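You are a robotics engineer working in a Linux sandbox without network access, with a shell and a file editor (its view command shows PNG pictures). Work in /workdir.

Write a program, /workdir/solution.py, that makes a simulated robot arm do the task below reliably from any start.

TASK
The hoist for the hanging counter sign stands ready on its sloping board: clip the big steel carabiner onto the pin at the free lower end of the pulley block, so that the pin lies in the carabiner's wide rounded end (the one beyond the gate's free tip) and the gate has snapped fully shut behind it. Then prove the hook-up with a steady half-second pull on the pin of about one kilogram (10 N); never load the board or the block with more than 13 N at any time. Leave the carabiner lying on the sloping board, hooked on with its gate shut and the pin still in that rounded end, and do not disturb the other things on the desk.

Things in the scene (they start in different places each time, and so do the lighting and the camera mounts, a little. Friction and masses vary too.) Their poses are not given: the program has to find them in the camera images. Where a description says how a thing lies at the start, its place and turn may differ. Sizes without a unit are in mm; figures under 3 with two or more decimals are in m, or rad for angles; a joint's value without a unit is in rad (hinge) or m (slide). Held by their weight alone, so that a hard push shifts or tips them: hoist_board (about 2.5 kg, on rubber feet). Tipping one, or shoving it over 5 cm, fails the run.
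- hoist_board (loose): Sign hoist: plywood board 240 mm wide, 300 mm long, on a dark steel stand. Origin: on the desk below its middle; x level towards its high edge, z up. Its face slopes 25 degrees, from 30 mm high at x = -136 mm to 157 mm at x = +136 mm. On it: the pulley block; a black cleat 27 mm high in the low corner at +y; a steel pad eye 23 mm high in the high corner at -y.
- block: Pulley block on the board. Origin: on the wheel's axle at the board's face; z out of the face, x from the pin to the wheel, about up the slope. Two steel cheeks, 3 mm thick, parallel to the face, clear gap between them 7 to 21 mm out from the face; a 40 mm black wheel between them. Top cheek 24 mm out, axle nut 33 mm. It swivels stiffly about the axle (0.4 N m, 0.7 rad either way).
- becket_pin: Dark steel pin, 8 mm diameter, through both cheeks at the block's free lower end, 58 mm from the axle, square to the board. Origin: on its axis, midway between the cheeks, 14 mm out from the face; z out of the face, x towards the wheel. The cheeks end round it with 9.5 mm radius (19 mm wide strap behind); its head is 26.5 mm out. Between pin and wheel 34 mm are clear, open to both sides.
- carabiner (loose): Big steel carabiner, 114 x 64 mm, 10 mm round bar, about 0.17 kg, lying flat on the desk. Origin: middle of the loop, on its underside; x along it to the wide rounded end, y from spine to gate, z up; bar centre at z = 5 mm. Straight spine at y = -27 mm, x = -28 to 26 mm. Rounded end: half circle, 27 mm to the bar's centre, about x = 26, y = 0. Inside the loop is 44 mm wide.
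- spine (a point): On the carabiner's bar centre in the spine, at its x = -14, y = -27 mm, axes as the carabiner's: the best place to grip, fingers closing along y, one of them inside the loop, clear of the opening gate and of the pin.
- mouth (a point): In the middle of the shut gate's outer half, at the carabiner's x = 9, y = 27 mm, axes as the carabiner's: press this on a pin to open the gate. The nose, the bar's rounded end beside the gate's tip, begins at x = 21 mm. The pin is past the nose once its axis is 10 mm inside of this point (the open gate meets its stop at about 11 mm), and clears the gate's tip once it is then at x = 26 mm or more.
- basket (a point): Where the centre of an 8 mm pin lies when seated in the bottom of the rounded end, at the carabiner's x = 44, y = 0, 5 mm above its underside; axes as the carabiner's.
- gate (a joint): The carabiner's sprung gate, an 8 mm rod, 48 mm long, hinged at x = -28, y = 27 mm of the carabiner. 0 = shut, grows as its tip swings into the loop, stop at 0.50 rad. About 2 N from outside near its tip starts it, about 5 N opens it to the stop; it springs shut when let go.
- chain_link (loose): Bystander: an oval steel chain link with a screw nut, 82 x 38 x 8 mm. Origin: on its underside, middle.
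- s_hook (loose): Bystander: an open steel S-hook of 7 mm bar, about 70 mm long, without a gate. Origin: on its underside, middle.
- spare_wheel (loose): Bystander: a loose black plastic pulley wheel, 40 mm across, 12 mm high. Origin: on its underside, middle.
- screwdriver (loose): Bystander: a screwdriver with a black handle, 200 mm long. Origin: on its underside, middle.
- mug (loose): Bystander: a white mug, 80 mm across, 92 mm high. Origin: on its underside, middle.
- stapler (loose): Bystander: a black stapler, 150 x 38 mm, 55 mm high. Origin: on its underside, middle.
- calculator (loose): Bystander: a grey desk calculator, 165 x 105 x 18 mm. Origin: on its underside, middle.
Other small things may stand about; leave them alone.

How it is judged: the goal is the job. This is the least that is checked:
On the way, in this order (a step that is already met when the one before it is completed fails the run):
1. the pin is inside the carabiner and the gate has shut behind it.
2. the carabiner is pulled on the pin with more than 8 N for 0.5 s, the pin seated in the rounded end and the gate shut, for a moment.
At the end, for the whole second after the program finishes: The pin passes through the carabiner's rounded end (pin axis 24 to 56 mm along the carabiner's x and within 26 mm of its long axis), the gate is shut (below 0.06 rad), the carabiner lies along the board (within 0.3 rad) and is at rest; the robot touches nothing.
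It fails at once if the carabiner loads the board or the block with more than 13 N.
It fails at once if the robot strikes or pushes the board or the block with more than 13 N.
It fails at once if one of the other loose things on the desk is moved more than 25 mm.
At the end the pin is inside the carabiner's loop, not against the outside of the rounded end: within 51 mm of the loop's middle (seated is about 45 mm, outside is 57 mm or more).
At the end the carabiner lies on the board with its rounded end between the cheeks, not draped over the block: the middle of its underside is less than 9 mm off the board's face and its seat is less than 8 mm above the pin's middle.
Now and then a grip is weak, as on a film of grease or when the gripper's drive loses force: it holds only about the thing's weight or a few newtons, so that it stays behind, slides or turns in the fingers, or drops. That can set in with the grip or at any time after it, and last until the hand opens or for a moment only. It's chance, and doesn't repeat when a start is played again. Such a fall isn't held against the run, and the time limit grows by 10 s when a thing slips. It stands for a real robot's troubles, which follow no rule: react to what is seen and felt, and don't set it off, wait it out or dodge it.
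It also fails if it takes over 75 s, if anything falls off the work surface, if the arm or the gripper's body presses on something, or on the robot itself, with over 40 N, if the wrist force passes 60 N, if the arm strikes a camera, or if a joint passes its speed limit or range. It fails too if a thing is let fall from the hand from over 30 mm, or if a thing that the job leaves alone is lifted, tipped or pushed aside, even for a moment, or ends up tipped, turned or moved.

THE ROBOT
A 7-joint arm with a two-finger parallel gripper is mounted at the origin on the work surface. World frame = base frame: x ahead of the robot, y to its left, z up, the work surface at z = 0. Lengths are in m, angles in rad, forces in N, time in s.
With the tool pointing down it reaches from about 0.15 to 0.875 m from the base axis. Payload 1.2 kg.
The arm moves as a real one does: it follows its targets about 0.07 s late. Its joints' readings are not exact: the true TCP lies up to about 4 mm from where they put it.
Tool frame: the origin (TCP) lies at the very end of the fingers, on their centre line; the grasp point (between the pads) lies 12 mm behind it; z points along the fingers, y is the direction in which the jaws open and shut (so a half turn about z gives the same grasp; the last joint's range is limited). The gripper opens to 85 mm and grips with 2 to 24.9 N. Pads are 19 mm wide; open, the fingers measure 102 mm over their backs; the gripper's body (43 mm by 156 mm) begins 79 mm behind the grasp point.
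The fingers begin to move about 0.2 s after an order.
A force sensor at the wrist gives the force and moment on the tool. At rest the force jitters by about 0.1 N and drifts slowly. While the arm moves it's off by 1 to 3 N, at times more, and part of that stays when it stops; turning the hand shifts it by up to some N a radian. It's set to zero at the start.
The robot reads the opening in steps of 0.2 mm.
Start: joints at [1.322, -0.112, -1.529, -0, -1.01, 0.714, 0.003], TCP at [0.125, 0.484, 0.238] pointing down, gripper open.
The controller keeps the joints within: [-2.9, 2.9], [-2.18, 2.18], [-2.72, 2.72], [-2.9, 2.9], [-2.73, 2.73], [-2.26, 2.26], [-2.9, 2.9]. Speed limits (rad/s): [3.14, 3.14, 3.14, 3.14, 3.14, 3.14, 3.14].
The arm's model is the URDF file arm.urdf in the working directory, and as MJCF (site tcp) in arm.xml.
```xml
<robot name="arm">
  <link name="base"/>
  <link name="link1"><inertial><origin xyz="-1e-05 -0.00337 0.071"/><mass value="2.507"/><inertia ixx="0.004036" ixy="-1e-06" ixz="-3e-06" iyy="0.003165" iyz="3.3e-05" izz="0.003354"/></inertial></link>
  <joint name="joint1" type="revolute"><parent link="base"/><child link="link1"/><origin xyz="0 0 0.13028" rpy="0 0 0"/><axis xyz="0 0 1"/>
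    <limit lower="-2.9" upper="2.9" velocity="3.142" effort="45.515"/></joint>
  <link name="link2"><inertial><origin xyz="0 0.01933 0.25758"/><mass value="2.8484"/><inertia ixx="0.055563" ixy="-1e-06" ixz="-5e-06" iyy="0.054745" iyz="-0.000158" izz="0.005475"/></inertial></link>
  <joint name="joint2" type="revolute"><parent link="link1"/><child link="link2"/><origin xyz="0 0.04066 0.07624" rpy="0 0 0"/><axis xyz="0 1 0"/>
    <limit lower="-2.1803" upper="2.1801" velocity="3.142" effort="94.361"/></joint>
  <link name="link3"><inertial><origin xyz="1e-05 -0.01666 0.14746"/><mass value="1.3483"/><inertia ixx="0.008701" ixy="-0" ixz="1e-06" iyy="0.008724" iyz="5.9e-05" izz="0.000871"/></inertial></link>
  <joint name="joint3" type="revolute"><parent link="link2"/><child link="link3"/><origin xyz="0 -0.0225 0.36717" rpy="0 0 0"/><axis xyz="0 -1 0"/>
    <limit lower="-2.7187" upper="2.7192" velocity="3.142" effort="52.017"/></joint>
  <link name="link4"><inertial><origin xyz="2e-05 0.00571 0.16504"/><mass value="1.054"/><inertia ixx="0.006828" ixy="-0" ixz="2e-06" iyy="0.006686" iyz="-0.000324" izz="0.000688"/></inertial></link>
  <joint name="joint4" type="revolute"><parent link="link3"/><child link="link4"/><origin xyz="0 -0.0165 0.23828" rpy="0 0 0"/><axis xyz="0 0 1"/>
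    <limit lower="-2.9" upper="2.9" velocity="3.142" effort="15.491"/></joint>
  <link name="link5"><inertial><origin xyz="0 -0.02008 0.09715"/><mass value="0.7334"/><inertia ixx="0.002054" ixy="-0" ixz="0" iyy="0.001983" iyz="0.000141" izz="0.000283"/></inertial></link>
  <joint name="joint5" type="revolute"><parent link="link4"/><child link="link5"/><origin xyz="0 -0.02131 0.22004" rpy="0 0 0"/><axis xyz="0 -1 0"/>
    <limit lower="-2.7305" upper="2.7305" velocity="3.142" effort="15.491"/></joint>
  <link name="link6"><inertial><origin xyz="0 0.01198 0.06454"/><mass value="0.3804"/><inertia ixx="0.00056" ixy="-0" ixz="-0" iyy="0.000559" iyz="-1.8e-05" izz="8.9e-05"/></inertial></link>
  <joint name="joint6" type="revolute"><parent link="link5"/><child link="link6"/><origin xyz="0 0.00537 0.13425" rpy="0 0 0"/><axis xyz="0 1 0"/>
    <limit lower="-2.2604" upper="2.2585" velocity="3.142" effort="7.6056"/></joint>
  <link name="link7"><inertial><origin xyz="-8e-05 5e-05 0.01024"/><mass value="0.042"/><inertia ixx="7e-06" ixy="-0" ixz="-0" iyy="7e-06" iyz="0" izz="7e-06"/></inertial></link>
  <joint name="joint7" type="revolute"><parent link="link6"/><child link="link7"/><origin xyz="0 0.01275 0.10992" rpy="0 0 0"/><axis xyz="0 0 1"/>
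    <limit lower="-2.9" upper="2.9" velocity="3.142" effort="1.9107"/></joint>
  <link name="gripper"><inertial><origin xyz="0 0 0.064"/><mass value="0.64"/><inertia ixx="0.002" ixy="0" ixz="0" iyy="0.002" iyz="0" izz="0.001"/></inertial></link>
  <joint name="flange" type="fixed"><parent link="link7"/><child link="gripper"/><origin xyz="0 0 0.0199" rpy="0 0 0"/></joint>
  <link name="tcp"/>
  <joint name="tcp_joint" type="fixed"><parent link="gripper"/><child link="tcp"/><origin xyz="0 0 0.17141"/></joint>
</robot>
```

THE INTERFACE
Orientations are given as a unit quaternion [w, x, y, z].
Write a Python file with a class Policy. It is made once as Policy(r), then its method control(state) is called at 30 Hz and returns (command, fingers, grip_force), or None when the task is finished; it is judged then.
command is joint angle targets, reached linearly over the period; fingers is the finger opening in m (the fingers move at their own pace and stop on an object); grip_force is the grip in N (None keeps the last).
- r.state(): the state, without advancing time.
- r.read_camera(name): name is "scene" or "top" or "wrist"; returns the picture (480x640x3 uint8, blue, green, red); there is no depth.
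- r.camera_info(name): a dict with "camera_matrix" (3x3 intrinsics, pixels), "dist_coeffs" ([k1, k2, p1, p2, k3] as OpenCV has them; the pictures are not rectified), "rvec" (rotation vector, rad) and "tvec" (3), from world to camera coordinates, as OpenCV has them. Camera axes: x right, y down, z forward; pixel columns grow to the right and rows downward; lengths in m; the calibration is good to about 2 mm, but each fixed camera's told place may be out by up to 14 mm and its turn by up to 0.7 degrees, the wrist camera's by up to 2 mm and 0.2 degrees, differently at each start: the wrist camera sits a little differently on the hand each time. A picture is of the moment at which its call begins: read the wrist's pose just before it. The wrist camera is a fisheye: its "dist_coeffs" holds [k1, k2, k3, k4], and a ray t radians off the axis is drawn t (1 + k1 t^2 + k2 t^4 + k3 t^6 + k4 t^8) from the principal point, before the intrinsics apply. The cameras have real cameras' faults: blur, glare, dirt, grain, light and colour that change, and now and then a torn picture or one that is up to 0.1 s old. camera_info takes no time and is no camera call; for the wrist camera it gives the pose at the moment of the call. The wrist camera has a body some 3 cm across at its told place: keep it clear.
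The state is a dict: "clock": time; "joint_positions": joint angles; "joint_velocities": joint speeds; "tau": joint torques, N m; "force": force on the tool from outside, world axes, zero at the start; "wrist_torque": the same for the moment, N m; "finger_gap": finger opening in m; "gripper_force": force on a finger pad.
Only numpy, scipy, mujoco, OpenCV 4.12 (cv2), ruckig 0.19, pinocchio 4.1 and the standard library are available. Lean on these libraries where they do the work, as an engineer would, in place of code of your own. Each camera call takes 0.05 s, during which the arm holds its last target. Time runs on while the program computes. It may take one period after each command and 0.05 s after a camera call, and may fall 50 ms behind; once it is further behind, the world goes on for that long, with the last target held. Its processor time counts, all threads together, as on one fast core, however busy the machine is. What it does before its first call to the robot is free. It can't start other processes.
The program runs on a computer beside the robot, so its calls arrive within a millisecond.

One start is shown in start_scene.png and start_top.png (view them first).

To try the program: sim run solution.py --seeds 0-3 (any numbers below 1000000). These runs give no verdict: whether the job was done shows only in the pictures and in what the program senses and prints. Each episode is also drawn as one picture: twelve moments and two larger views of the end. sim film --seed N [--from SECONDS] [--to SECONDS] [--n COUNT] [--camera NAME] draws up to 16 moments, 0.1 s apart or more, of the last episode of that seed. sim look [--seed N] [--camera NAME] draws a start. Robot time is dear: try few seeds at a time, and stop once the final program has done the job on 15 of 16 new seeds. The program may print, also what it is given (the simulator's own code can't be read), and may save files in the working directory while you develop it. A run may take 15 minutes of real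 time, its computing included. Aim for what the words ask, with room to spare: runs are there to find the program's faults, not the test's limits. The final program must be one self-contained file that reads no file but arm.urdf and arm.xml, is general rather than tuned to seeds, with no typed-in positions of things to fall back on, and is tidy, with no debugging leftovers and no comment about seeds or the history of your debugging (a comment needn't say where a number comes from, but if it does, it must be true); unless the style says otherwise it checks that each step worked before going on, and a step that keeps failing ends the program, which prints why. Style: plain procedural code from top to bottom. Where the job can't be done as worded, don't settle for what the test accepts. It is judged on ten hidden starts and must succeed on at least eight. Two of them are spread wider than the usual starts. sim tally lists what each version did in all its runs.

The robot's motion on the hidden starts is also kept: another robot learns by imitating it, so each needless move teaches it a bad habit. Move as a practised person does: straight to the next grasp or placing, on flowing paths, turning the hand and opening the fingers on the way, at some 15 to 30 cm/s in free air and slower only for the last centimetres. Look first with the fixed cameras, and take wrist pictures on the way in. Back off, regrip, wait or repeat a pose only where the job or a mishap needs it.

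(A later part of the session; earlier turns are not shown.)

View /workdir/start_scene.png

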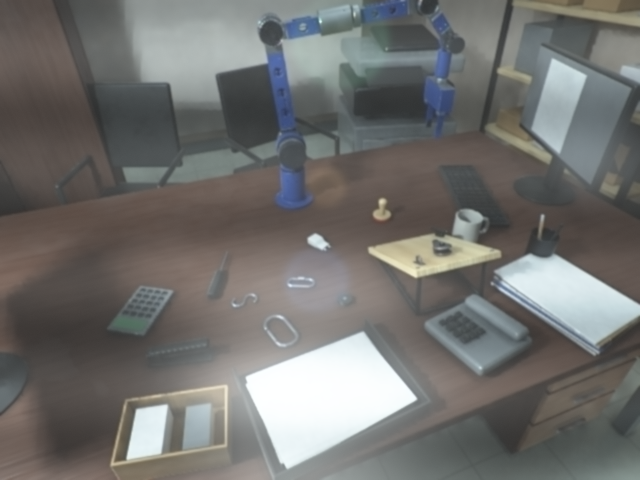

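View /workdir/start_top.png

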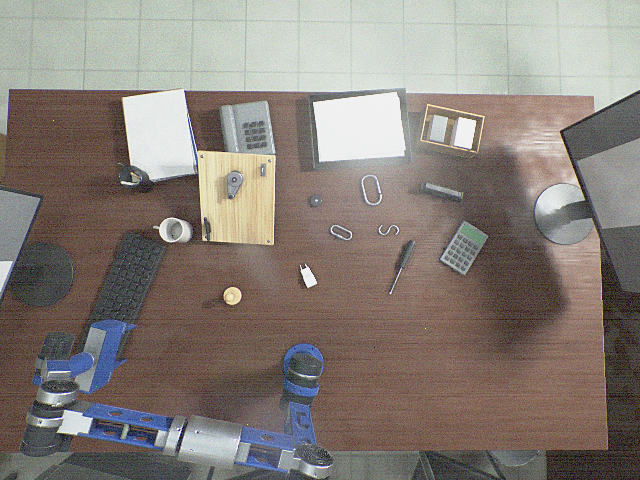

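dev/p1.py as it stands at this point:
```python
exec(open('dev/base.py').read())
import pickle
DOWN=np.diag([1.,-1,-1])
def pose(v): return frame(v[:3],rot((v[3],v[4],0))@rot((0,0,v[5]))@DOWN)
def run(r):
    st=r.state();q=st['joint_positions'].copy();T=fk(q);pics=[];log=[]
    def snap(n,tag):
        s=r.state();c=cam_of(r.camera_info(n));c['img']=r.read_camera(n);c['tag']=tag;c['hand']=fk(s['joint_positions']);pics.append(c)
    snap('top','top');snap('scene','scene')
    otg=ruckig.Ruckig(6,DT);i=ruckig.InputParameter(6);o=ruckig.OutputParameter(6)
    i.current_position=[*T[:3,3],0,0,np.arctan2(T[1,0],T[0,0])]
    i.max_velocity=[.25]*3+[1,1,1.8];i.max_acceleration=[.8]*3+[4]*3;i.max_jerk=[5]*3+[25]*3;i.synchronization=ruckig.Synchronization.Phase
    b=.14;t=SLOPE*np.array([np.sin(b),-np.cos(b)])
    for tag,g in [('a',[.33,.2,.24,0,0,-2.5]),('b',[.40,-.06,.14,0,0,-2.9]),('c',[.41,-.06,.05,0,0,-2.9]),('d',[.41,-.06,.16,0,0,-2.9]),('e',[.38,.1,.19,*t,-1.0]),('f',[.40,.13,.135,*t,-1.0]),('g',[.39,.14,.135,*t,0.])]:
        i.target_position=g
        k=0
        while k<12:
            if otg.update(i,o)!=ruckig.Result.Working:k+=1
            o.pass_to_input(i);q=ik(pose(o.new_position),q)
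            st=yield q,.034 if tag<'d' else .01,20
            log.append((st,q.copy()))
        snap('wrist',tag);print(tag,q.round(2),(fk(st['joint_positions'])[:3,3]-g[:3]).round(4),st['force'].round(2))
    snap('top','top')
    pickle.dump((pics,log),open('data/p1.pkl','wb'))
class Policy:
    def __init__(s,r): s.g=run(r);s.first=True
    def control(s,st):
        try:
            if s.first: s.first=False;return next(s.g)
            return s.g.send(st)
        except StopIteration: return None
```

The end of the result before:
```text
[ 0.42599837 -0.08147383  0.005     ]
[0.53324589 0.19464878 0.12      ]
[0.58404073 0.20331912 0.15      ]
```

```bash
cd /workdir; sed -i 's/\[.38,.1,.19/[.43,.12,.17/; s/\[.40,.13,.135/[.47,.15,.122/; s/\[.39,.14,.135/[.45,.14,.11/; s/\[.41,-.06,.05/[.435,-.055,.04/' dev/p1.py; time sim run dev/p1.py --seeds 1; python3 -c "
import pickle,cv2,numpy as np
p,l=pickle.load(open('data/p1.pkl','rb'))
im=[x['img'] for x in p if x['tag'] in 'abcefg']
cv2.imwrite('m.png',np.vstack([np.hstack(im[0:3]),np.hstack(im[3:6])]))"
```

View /workdir/m.png

```text
seed 1: ran (12.93 s)
  peaks (forces smoothed over 0.04 s; joint_speed as a share of its limit): {'wrist_N': 1.61, 'joint_speed': 0.54}
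  printed:
    a [ 0.55 -0.43 -1.78  0.   -1.05  0.74 -0.09] [-0.0003 -0.0005 -0.0006] [-1.83 -0.39 -0.12]
    b [-0.15 -0.38 -1.95 -0.   -0.92  0.65 -0.39] [ 0.0003 -0.0002  0.0006] [-2.67 -0.04 -0.22]
    c [-0.12 -0.21 -2.02 -0.   -0.78  0.55 -0.36] [-0.      0.0001 -0.0005] [-2.75 -0.12 -0.07]
    d [-0.14 -0.35 -1.89 -0.   -0.94  0.66 -0.38] [-0.0004  0.     -0.0001] [-2.56 -0.29 -0.25]
    e [ 0.36 -0.73 -2.21 -0.1  -0.73  0.51 -1.77] [-0.0002  0.0004  0.0005] [-0.22  1.68  0.66]
    f [ 0.4  -0.54 -2.2  -0.12 -0.63  0.44 -1.71] [-0.     -0.0001 -0.0002] [-0.36  1.47  0.62]
    g [ 0.39 -0.62 -2.27 -0.12 -0.63  0.44 -2.71] [0.0003 0.0002 0.0004] [-0.52  3.61  0.67]
seed 1 drawn, picture: /workdir/pics/film_3_1.png
1 run

real	0m28.269s
user	0m0.030s
sys	0m0.004s
```

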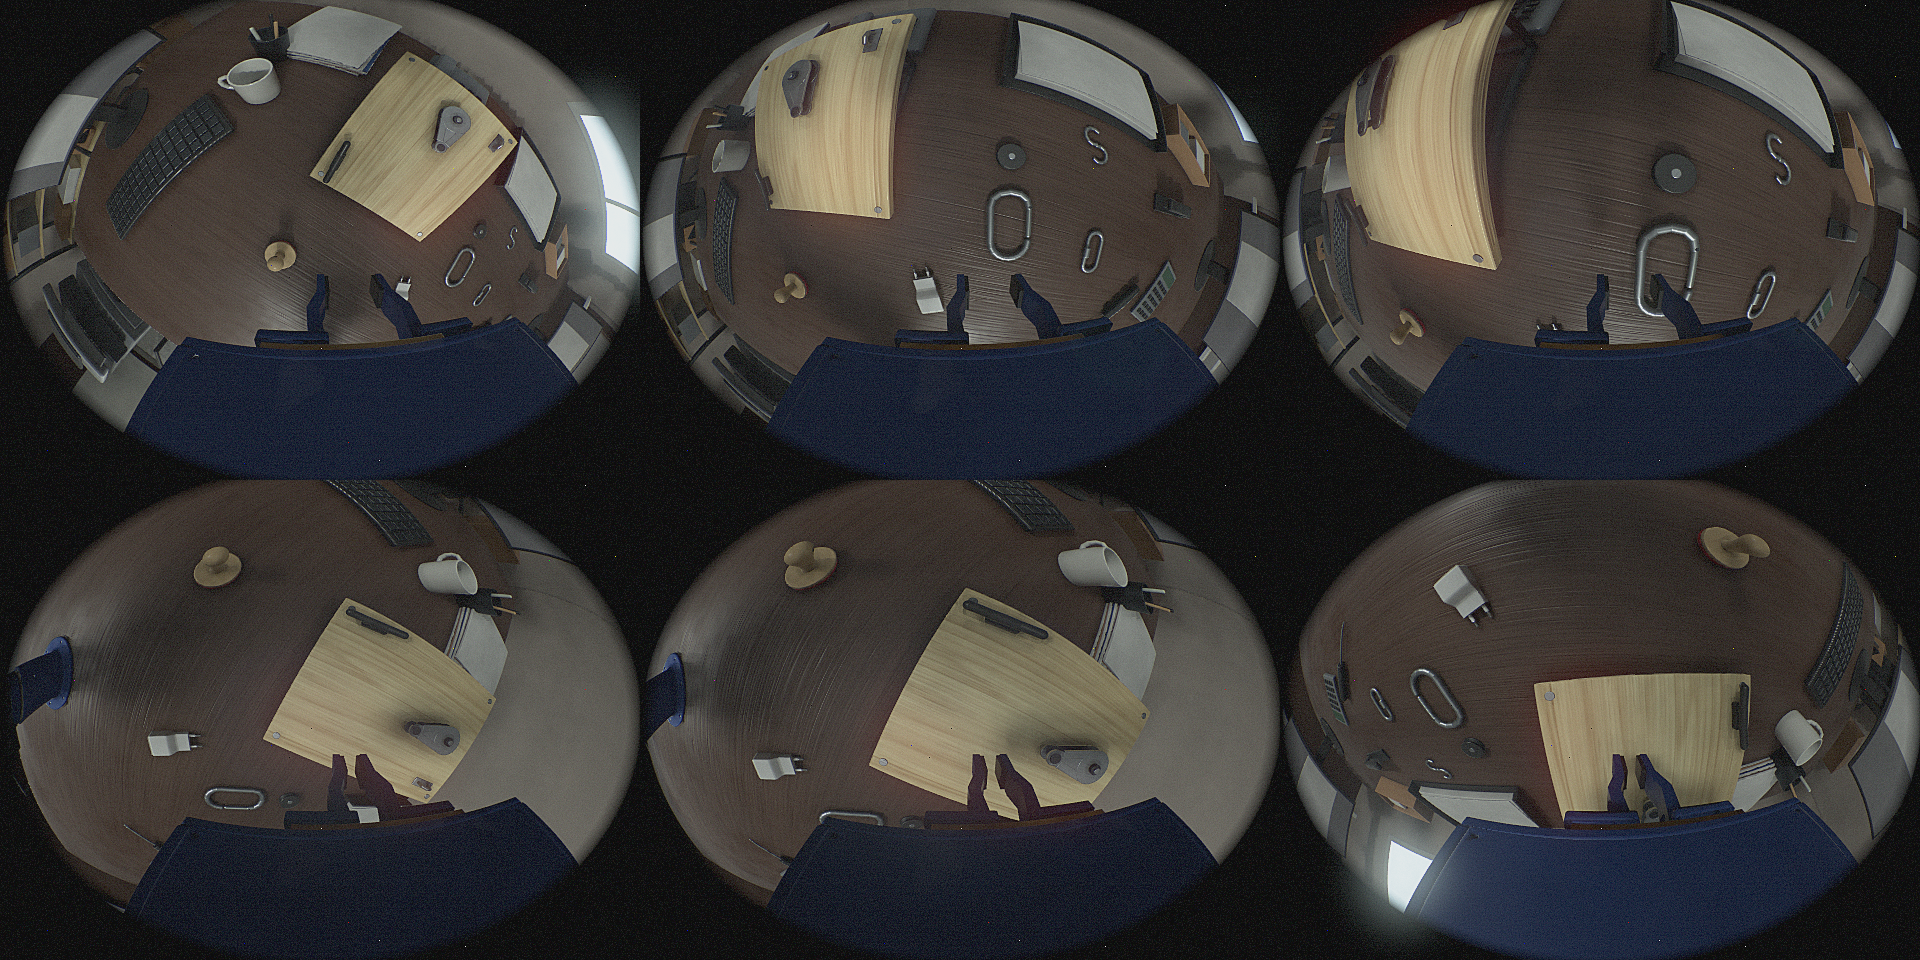

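```bash
cd /workdir; python3 - <<'E'
exec(open('dev/base.py').read())
import pickle
p,l=pickle.load(open('data/p1.pkl','rb'))
P={x['tag']:x for x in p}
def crop(t,u,v,h): return cv2.convertScaleAbs(cv2.resize(P[t]['img'][v-h:v+h,u-h:u+h],(640,640),interpolation=cv2.INTER_CUBIC),alpha=1.5)
im=[crop('a',452,128,45),crop('b',370,225,50),crop('c',388,270,60),crop('e',432,258,50),crop('f',432,283,50),crop('g',355,310,60)]
cv2.imwrite('m.png',np.vstack([np.hstack(im[0:3]),np.hstack(im[3:6])]))
for s,q in l[150:330:4]:
    print(round(s['clock'],2),(1000*(fk(s['joint_positions'])[:3,3]-fk(q)[:3,3])).round(1),(1000*(s['joint_positions']-q)).round(1),s['force'].round(2),s['wrist_torque'].round(3))
E
```

View /workdir/m.png

```text
5.23 [-0.   0.1 -0.5] [ 0.   0.4 -0.6  0.1  0.2 -0.9 -0.1] [-2.66 -0.15  0.16] [-0.006  0.025  0.005]
5.42 [-0.1  0.1 -0.5] [ 0.   0.4 -0.7  0.1  0.2 -0.7 -0. ] [-2.52 -0.31 -0.02] [-0.009  0.038  0.014]
5.55 [ 0.1  0.3 -4.2] [ 0.6  5.9 -3.7  0.1  4.9 -3.2  0.5] [-2.05 -0.4  -0.15] [-0.011 -0.011  0.004]
5.68 [ -1.6   1.5 -12.8] [  2.7  16.1 -12.7   0.2  12.1  -7.1   2. ] [-2.54  0.03 -1.33] [-0.004  0.017  0.005]
5.82 [  1.9   1.8 -16.8] [  4.6  20.7 -17.8   0.2  20.2 -14.5   2.6] [-2.77 -0.04 -1.16] [-0.013 -0.004  0.004]
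5.95 [  3.3   2.  -15.8] [  5.5  16.7 -19.4   0.1  20.9 -14.9   2.9] [-3.31 -0.06 -0.72] [-0.017  0.009  0.005]
6.08 [  2.8   1.8 -10.2] [  5.    8.5 -14.5   0.1  14.8  -9.7   2.1] [-1.85 -0.69  0.65] [-0.014  0.017  0.005]
6.22 [ 0.3  1.2 -3.2] [ 2.8  1.9 -5.3  0.1  5.4 -0.2  0.9] [-2.95  0.23  0.82] [-0.008  0.03   0.   ]
6.35 [-0.4  0.5 -0.1] [ 1.  -0.3 -0.4  0.1  0.3  1.5  0.1] [-2.82 -0.37 -0.39] [-0.022  0.02   0.002]
6.48 [-0.6  0.2 -0.1] [ 0.2 -0.3 -0.4  0.1 -0.3  1.2  0. ] [-2.48 -0.17 -0.44] [-0.014  0.006  0.012]
6.62 [-0.5  0.1 -0.1] [-0.1 -0.3 -0.4  0.1 -0.3  0.8  0. ] [-2.56 -0.2  -0.22] [-0.013  0.004  0.007]
6.8 [-0.3 -0.  -0.2] [-0.1 -0.2 -0.4 -0.  -0.3  0.2  0.2] [-2.51 -0.09 -0.46] [-0.014  0.01   0.002]
6.93 [-1.  -3.5  0.2] [-4.1 12.1 10.5 -4.7 -6.1  5.1  9.9] [-3.54  0.11  0.02] [0.001 0.066 0.001]
7.07 [  1.4 -12.    2.2] [-18.7  21.3  21.4  -9.8  -8.8   2.9  29.8] [-2.18 -1.61 -0.16] [-0.073  0.021  0.006]
7.2 [ 0.1 -9.4  2.2] [-20.   20.7  21.2  -2.5  -9.8   7.7  59.8] [-2.82 -0.37 -0.58] [-0.033  0.042 -0.006]
7.33 [-0.1 -8.7  2.3] [-20.1  19.6  20.7  -0.8 -10.6   8.3  87.2] [-2.31 -0.92  0.15] [-0.011  0.076 -0.002]
7.47 [-0.3 -8.6  2.3] [-21.9  18.6  20.2   1.3 -11.2   8.7  93.2] [-0.8  -1.29  0.91] [-0.035  0.089 -0.003]
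7.6 [-0.5 -8.4  2.4] [-24.3  17.4  19.7   4.4 -11.7   9.1  91.7] [-1.07 -0.44 -0.33] [-0.024  0.103 -0.007]
7.73 [-0.6 -8.7  2.4] [-26.8  16.1  19.1   6.9 -12.3   9.4  89.6] [-0.94 -0.71  1.12] [-0.029  0.117 -0.002]
7.87 [-0.7 -9.2  2.3] [-29.9  14.6  18.4   9.6 -12.8   9.7  87.1] [-0.69  0.38  0.02] [-0.034  0.129 -0.013]
8.0 [-0.8 -9.7  2.3] [-32.6  12.8  17.7  12.5 -13.2  10.   68.2] [-0.49  1.18  0.9 ] [-0.03   0.151  0.002]
8.13 [-0.9 -9.7  2.3] [-34.2  10.9  17.   15.7 -13.5  10.2  28.3] [0.52 1.34 0.61] [-0.044  0.171  0.012]
8.27 [-1.1 -6.3  2.2] [-25.2  11.   17.1  15.4 -12.9   9.8   0.1] [-0.22  1.33  0.56] [-0.048  0.182  0.015]
8.4 [-1.6  0.6  1.9] [ 0.2  2.2  7.3  3.1 -6.   4.7 -3.2] [0.07 1.81 0.89] [-0.031  0.22   0.018]
8.53 [-0.4  0.9  1.4] [ 2.  -0.6  2.5  0.4 -1.5  1.4 -3.7] [-0.17  1.55  0.85] [-0.046  0.205  0.013]
8.67 [-0.3  0.8  0.8] [ 1.7 -0.6  1.2  0.2 -0.8  0.8 -2.5] [-0.33  1.74  0.85] [-0.054  0.21  -0.001]
8.8 [-0.2  0.4  0.5] [ 1.  -0.6  0.5  0.1 -0.4  0.4 -1.4] [-0.22  1.68  0.66] [-0.048  0.199  0.011]
8.98 [-1.4 -1.7  2.2] [-3.4 -8.2 -0.4  1.4 -3.6  2.7 -4.3] [-0.48  1.58  1.08] [-0.057  0.211  0.003]
9.12 [-4.9 -7.4  7. ] [-13.1 -26.7  -0.9   3.4 -14.   10.   -8.3] [-0.58  1.3   1.46] [-0.045  0.219  0.011]
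9.25 [-5.4 -6.5  9.8] [-10.2 -31.    0.9   3.8 -16.8  11.9  -1.6] [0.54 1.83 1.38] [-0.051  0.19   0.002]
9.38 [-4.8 -5.   4.4] [ -7.5 -23.3  -5.2   3.8 -10.5   7.4  -1. ] [-0.43  1.61  0.56] [-0.026  0.18   0.012]
9.52 [-3.3 -2.  -4.3] [-1.9 -2.8 -7.4  1.2 -1.8  1.2  3.5] [-0.04  1.9   0.43] [-0.046  0.216  0.023]
9.65 [-1.1 -0.8 -2.3] [-0.6 -0.2 -3.7 -0.1  0.4 -0.1  3.8] [0.17 1.4  0.96] [-0.049  0.197  0.014]
9.78 [-0.3 -0.3 -0.9] [-0.3 -0.2 -1.5 -0.1  0.4 -0.1  2.2] [-0.05  1.47  0.9 ] [-0.048  0.203  0.007]
9.92 [-0.  -0.1 -0.2] [-0.1 -0.2 -0.6 -0.1  0.3 -0.1  1.3] [-0.36  1.47  0.62] [-0.044  0.189  0.013]
10.1 [1.4 0.8 1. ] [ 0.6  4.6  4.6 -0.4  0.2 -0.1  8.1] [0.06 1.67 0.25] [-0.039  0.209  0.004]
10.23 [3.3 1.7 4. ] [ 1.1  6.2 10.  -0.7  0.5 -0.3 36.2] [-0.06  1.55  1.34] [-0.053  0.214  0.01 ]
10.37 [3.5 2.  4.2] [ 1.5  6.3 10.2 -0.9  0.9 -0.6 70.1] [0.3  1.79 1.1 ] [-0.039  0.196  0.025]
10.5 [3.7 2.2 4.3] [  2.    6.4  10.2  -1.2   1.3  -0.9 100.2] [0.63 2.38 0.56] [-0.05   0.199  0.029]
10.63 [3.8 2.4 4.5] [  2.3   6.4  10.2  -1.3   1.5  -1.2 107.4] [0.1  2.86 0.26] [-0.06   0.198  0.033]
10.77 [3.9 2.5 4.5] [ 2.4  6.4 10.2 -1.3  1.5 -1.5 79.4] [-0.87  3.82  0.47] [-0.057  0.193  0.048]
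10.9 [3.9 2.5 4.5] [ 2.4  6.4 10.2 -1.3  1.5 -1.5 46. ] [-0.53  3.98  1.09] [-0.052  0.189  0.058]
11.03 [3.9 2.5 4.5] [ 2.4  6.4 10.2 -1.3  1.6 -1.5 12.5] [-0.85  3.87  0.94] [-0.054  0.199  0.071]
11.17 [2.  1.6 3.1] [ 2.1  2.   5.5 -0.9  0.6 -0.7 -3. ] [-0.69  3.56  0.64] [-0.059  0.208  0.057]
11.3 [1.1 0.9 1.6] [ 1.2  0.8  2.5 -0.4  0.6 -0.5 -3.5] [-0.88  3.86  0.46] [-0.057  0.201  0.06 ]
```

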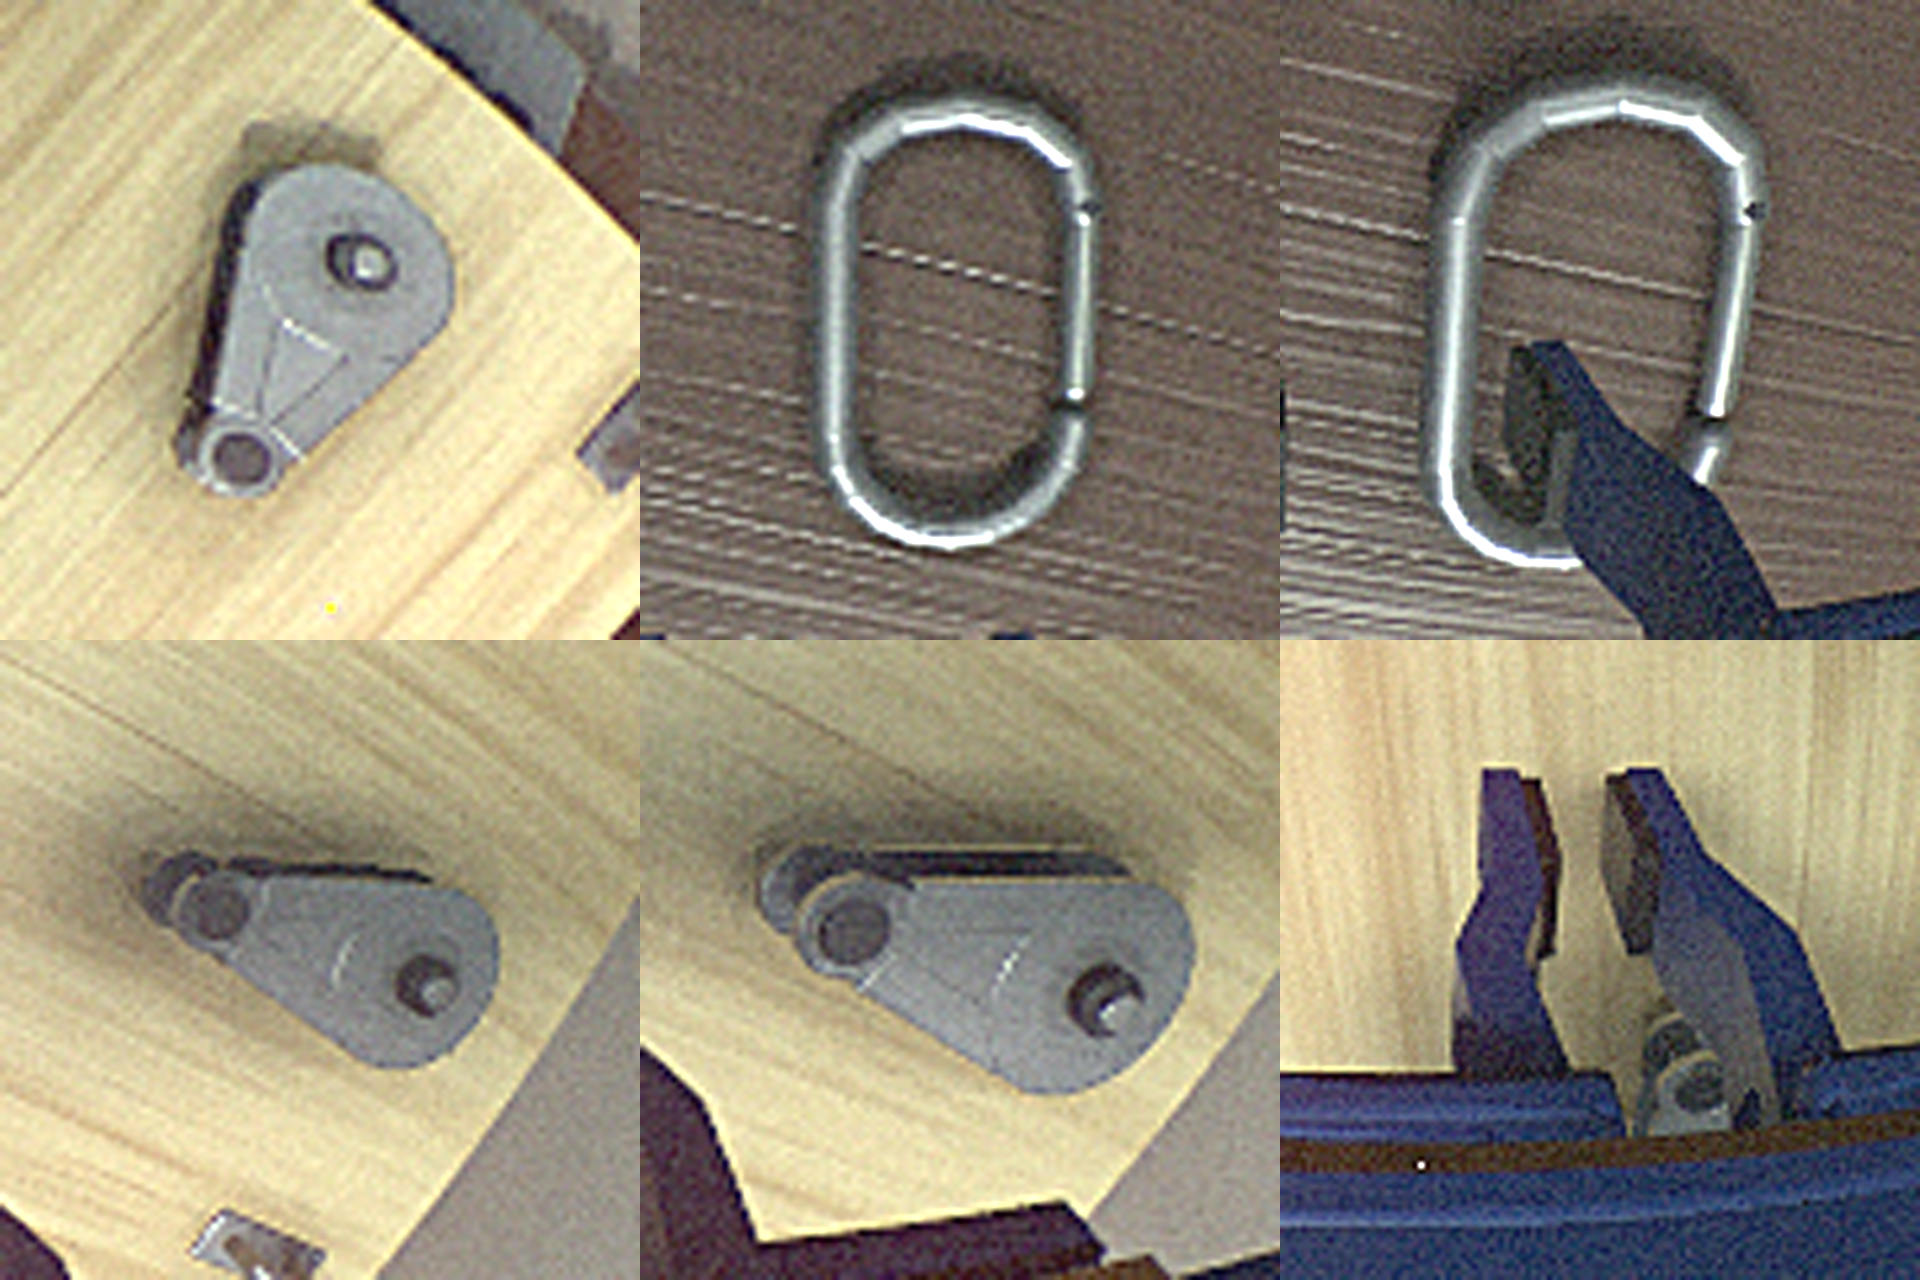

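```bash
cd /workdir; cat > dev/t1.py <<'E'
exec(open('dev/base.py').read())
import pickle
np.set_printoptions(precision=4,suppress=True,linewidth=150)
p,l=pickle.load(open('data/p1.pkl','rb'))
P={x['tag']:x for x in p}
def sample(img,uv): return cv2.remap(img,uv[...,0].astype('f'),uv[...,1].astype('f'),cv2.INTER_CUBIC)
s=np.linspace(-.9,.9,25)
pts=np.vstack([np.c_[0*s+.15,s*.12,0*s],np.c_[0*s-.15,s*.12,0*s],np.c_[s*.15,0*s+.12,0*s],np.c_[s*.15,0*s-.12,0*s]])
nrm=np.repeat([[1,0,0],[-1,0,0],[0,1,0],[0,-1,0]],25,0)
out=[]
for t in 'aefg':
    v=P[t];g=cv2.GaussianBlur(cv2.cvtColor(v['img'],6).astype('f'),(0,0),.8)
    T=board_frame(.485,.19,.14)
    for reach in(20,12,6,3,2,2):
        uv=project(v,apply(T,pts));tg=project(v,apply(T,pts+1e-4*np.cross(nrm,[0,0,1])))-uv
        n=np.c_[tg[:,1],-tg[:,0]];n/=np.linalg.norm(n,axis=1)[:,None]
        o=np.arange(-reach,reach+.01,.1);pr=sample(g,uv[:,None]+n[:,None]*(o[:,None]-1))-sample(g,uv[:,None]+n[:,None]*(o[:,None]+1))
        d=o[pr.argmax(1)];w=(pr.max(1)>8)*1.
        J=np.stack([((project(v,apply(T@frame(e[:3],rot(e[3:])),pts))-uv)*n).sum(1)/1e-5 for e in np.eye(6)*1e-5],1)
        x=np.zeros(6)
        for k in range(6):
            W=w/(1+((d-J@x)/(reach/4))**2)**2;x=np.linalg.solve(J.T@(J*W[:,None]),J.T@(W*d))
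        T=T@frame(x[:3],rot(x[3:]))
    print(t,T[:3,3],Rotation.from_matrix(T[:3,:3]).as_euler('ZYX',degrees=True),[np.median(d[i*25:i*25+25]).round(2) for i in range(4)],np.median(abs(d)))
    if t!='g':
        X,Y=np.meshgrid(np.arange(640)*.0002-.01,.064-np.arange(640)*.0002)
        out.append(sample(v['img'],project(v,apply(T,np.stack([X,Y,0*X+.024],-1)))))
for t in 'bcd':
    v=P[t];T=frame((.43,-.083,.005),rot((0,0,np.pi+.24)))
    X,Y=np.meshgrid(np.arange(640)*.00025-.08,.08-np.arange(640)*.00025)
    out.append(sample(v['img'],project(v,apply(T,np.stack([X,Y,0*X],-1)))))
cv2.imwrite('m.png',cv2.convertScaleAbs(np.vstack([np.hstack(out[:3]),np.hstack(out[3:])]),alpha=1.5))
E
python3 dev/t1.py
```

View /workdir/m.png

```text
a [0.5359 0.1893 0.0926] [  4.9096 -25.0698   0.1062] [np.float64(0.0), np.float64(0.0), np.float64(0.0), np.float64(0.0)] 0.09999999999999831
e [0.5372 0.1862 0.0921] [  4.938  -25.1147   0.1478] [np.float64(0.0), np.float64(0.0), np.float64(0.0), np.float64(0.0)] 0.10000000000000009
f [0.4738 0.191  0.0792] [ 18.3486 -39.5892  -7.3773] [np.float64(-0.2), np.float64(-0.7), np.float64(0.3), np.float64(0.0)] 1.100000000000001
g [0.5013 0.1778 0.0705] [  4.8356 -24.7748   5.1753] [np.float64(0.0), np.float64(-0.6), np.float64(0.1), np.float64(0.0)] 0.3999999999999986
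```

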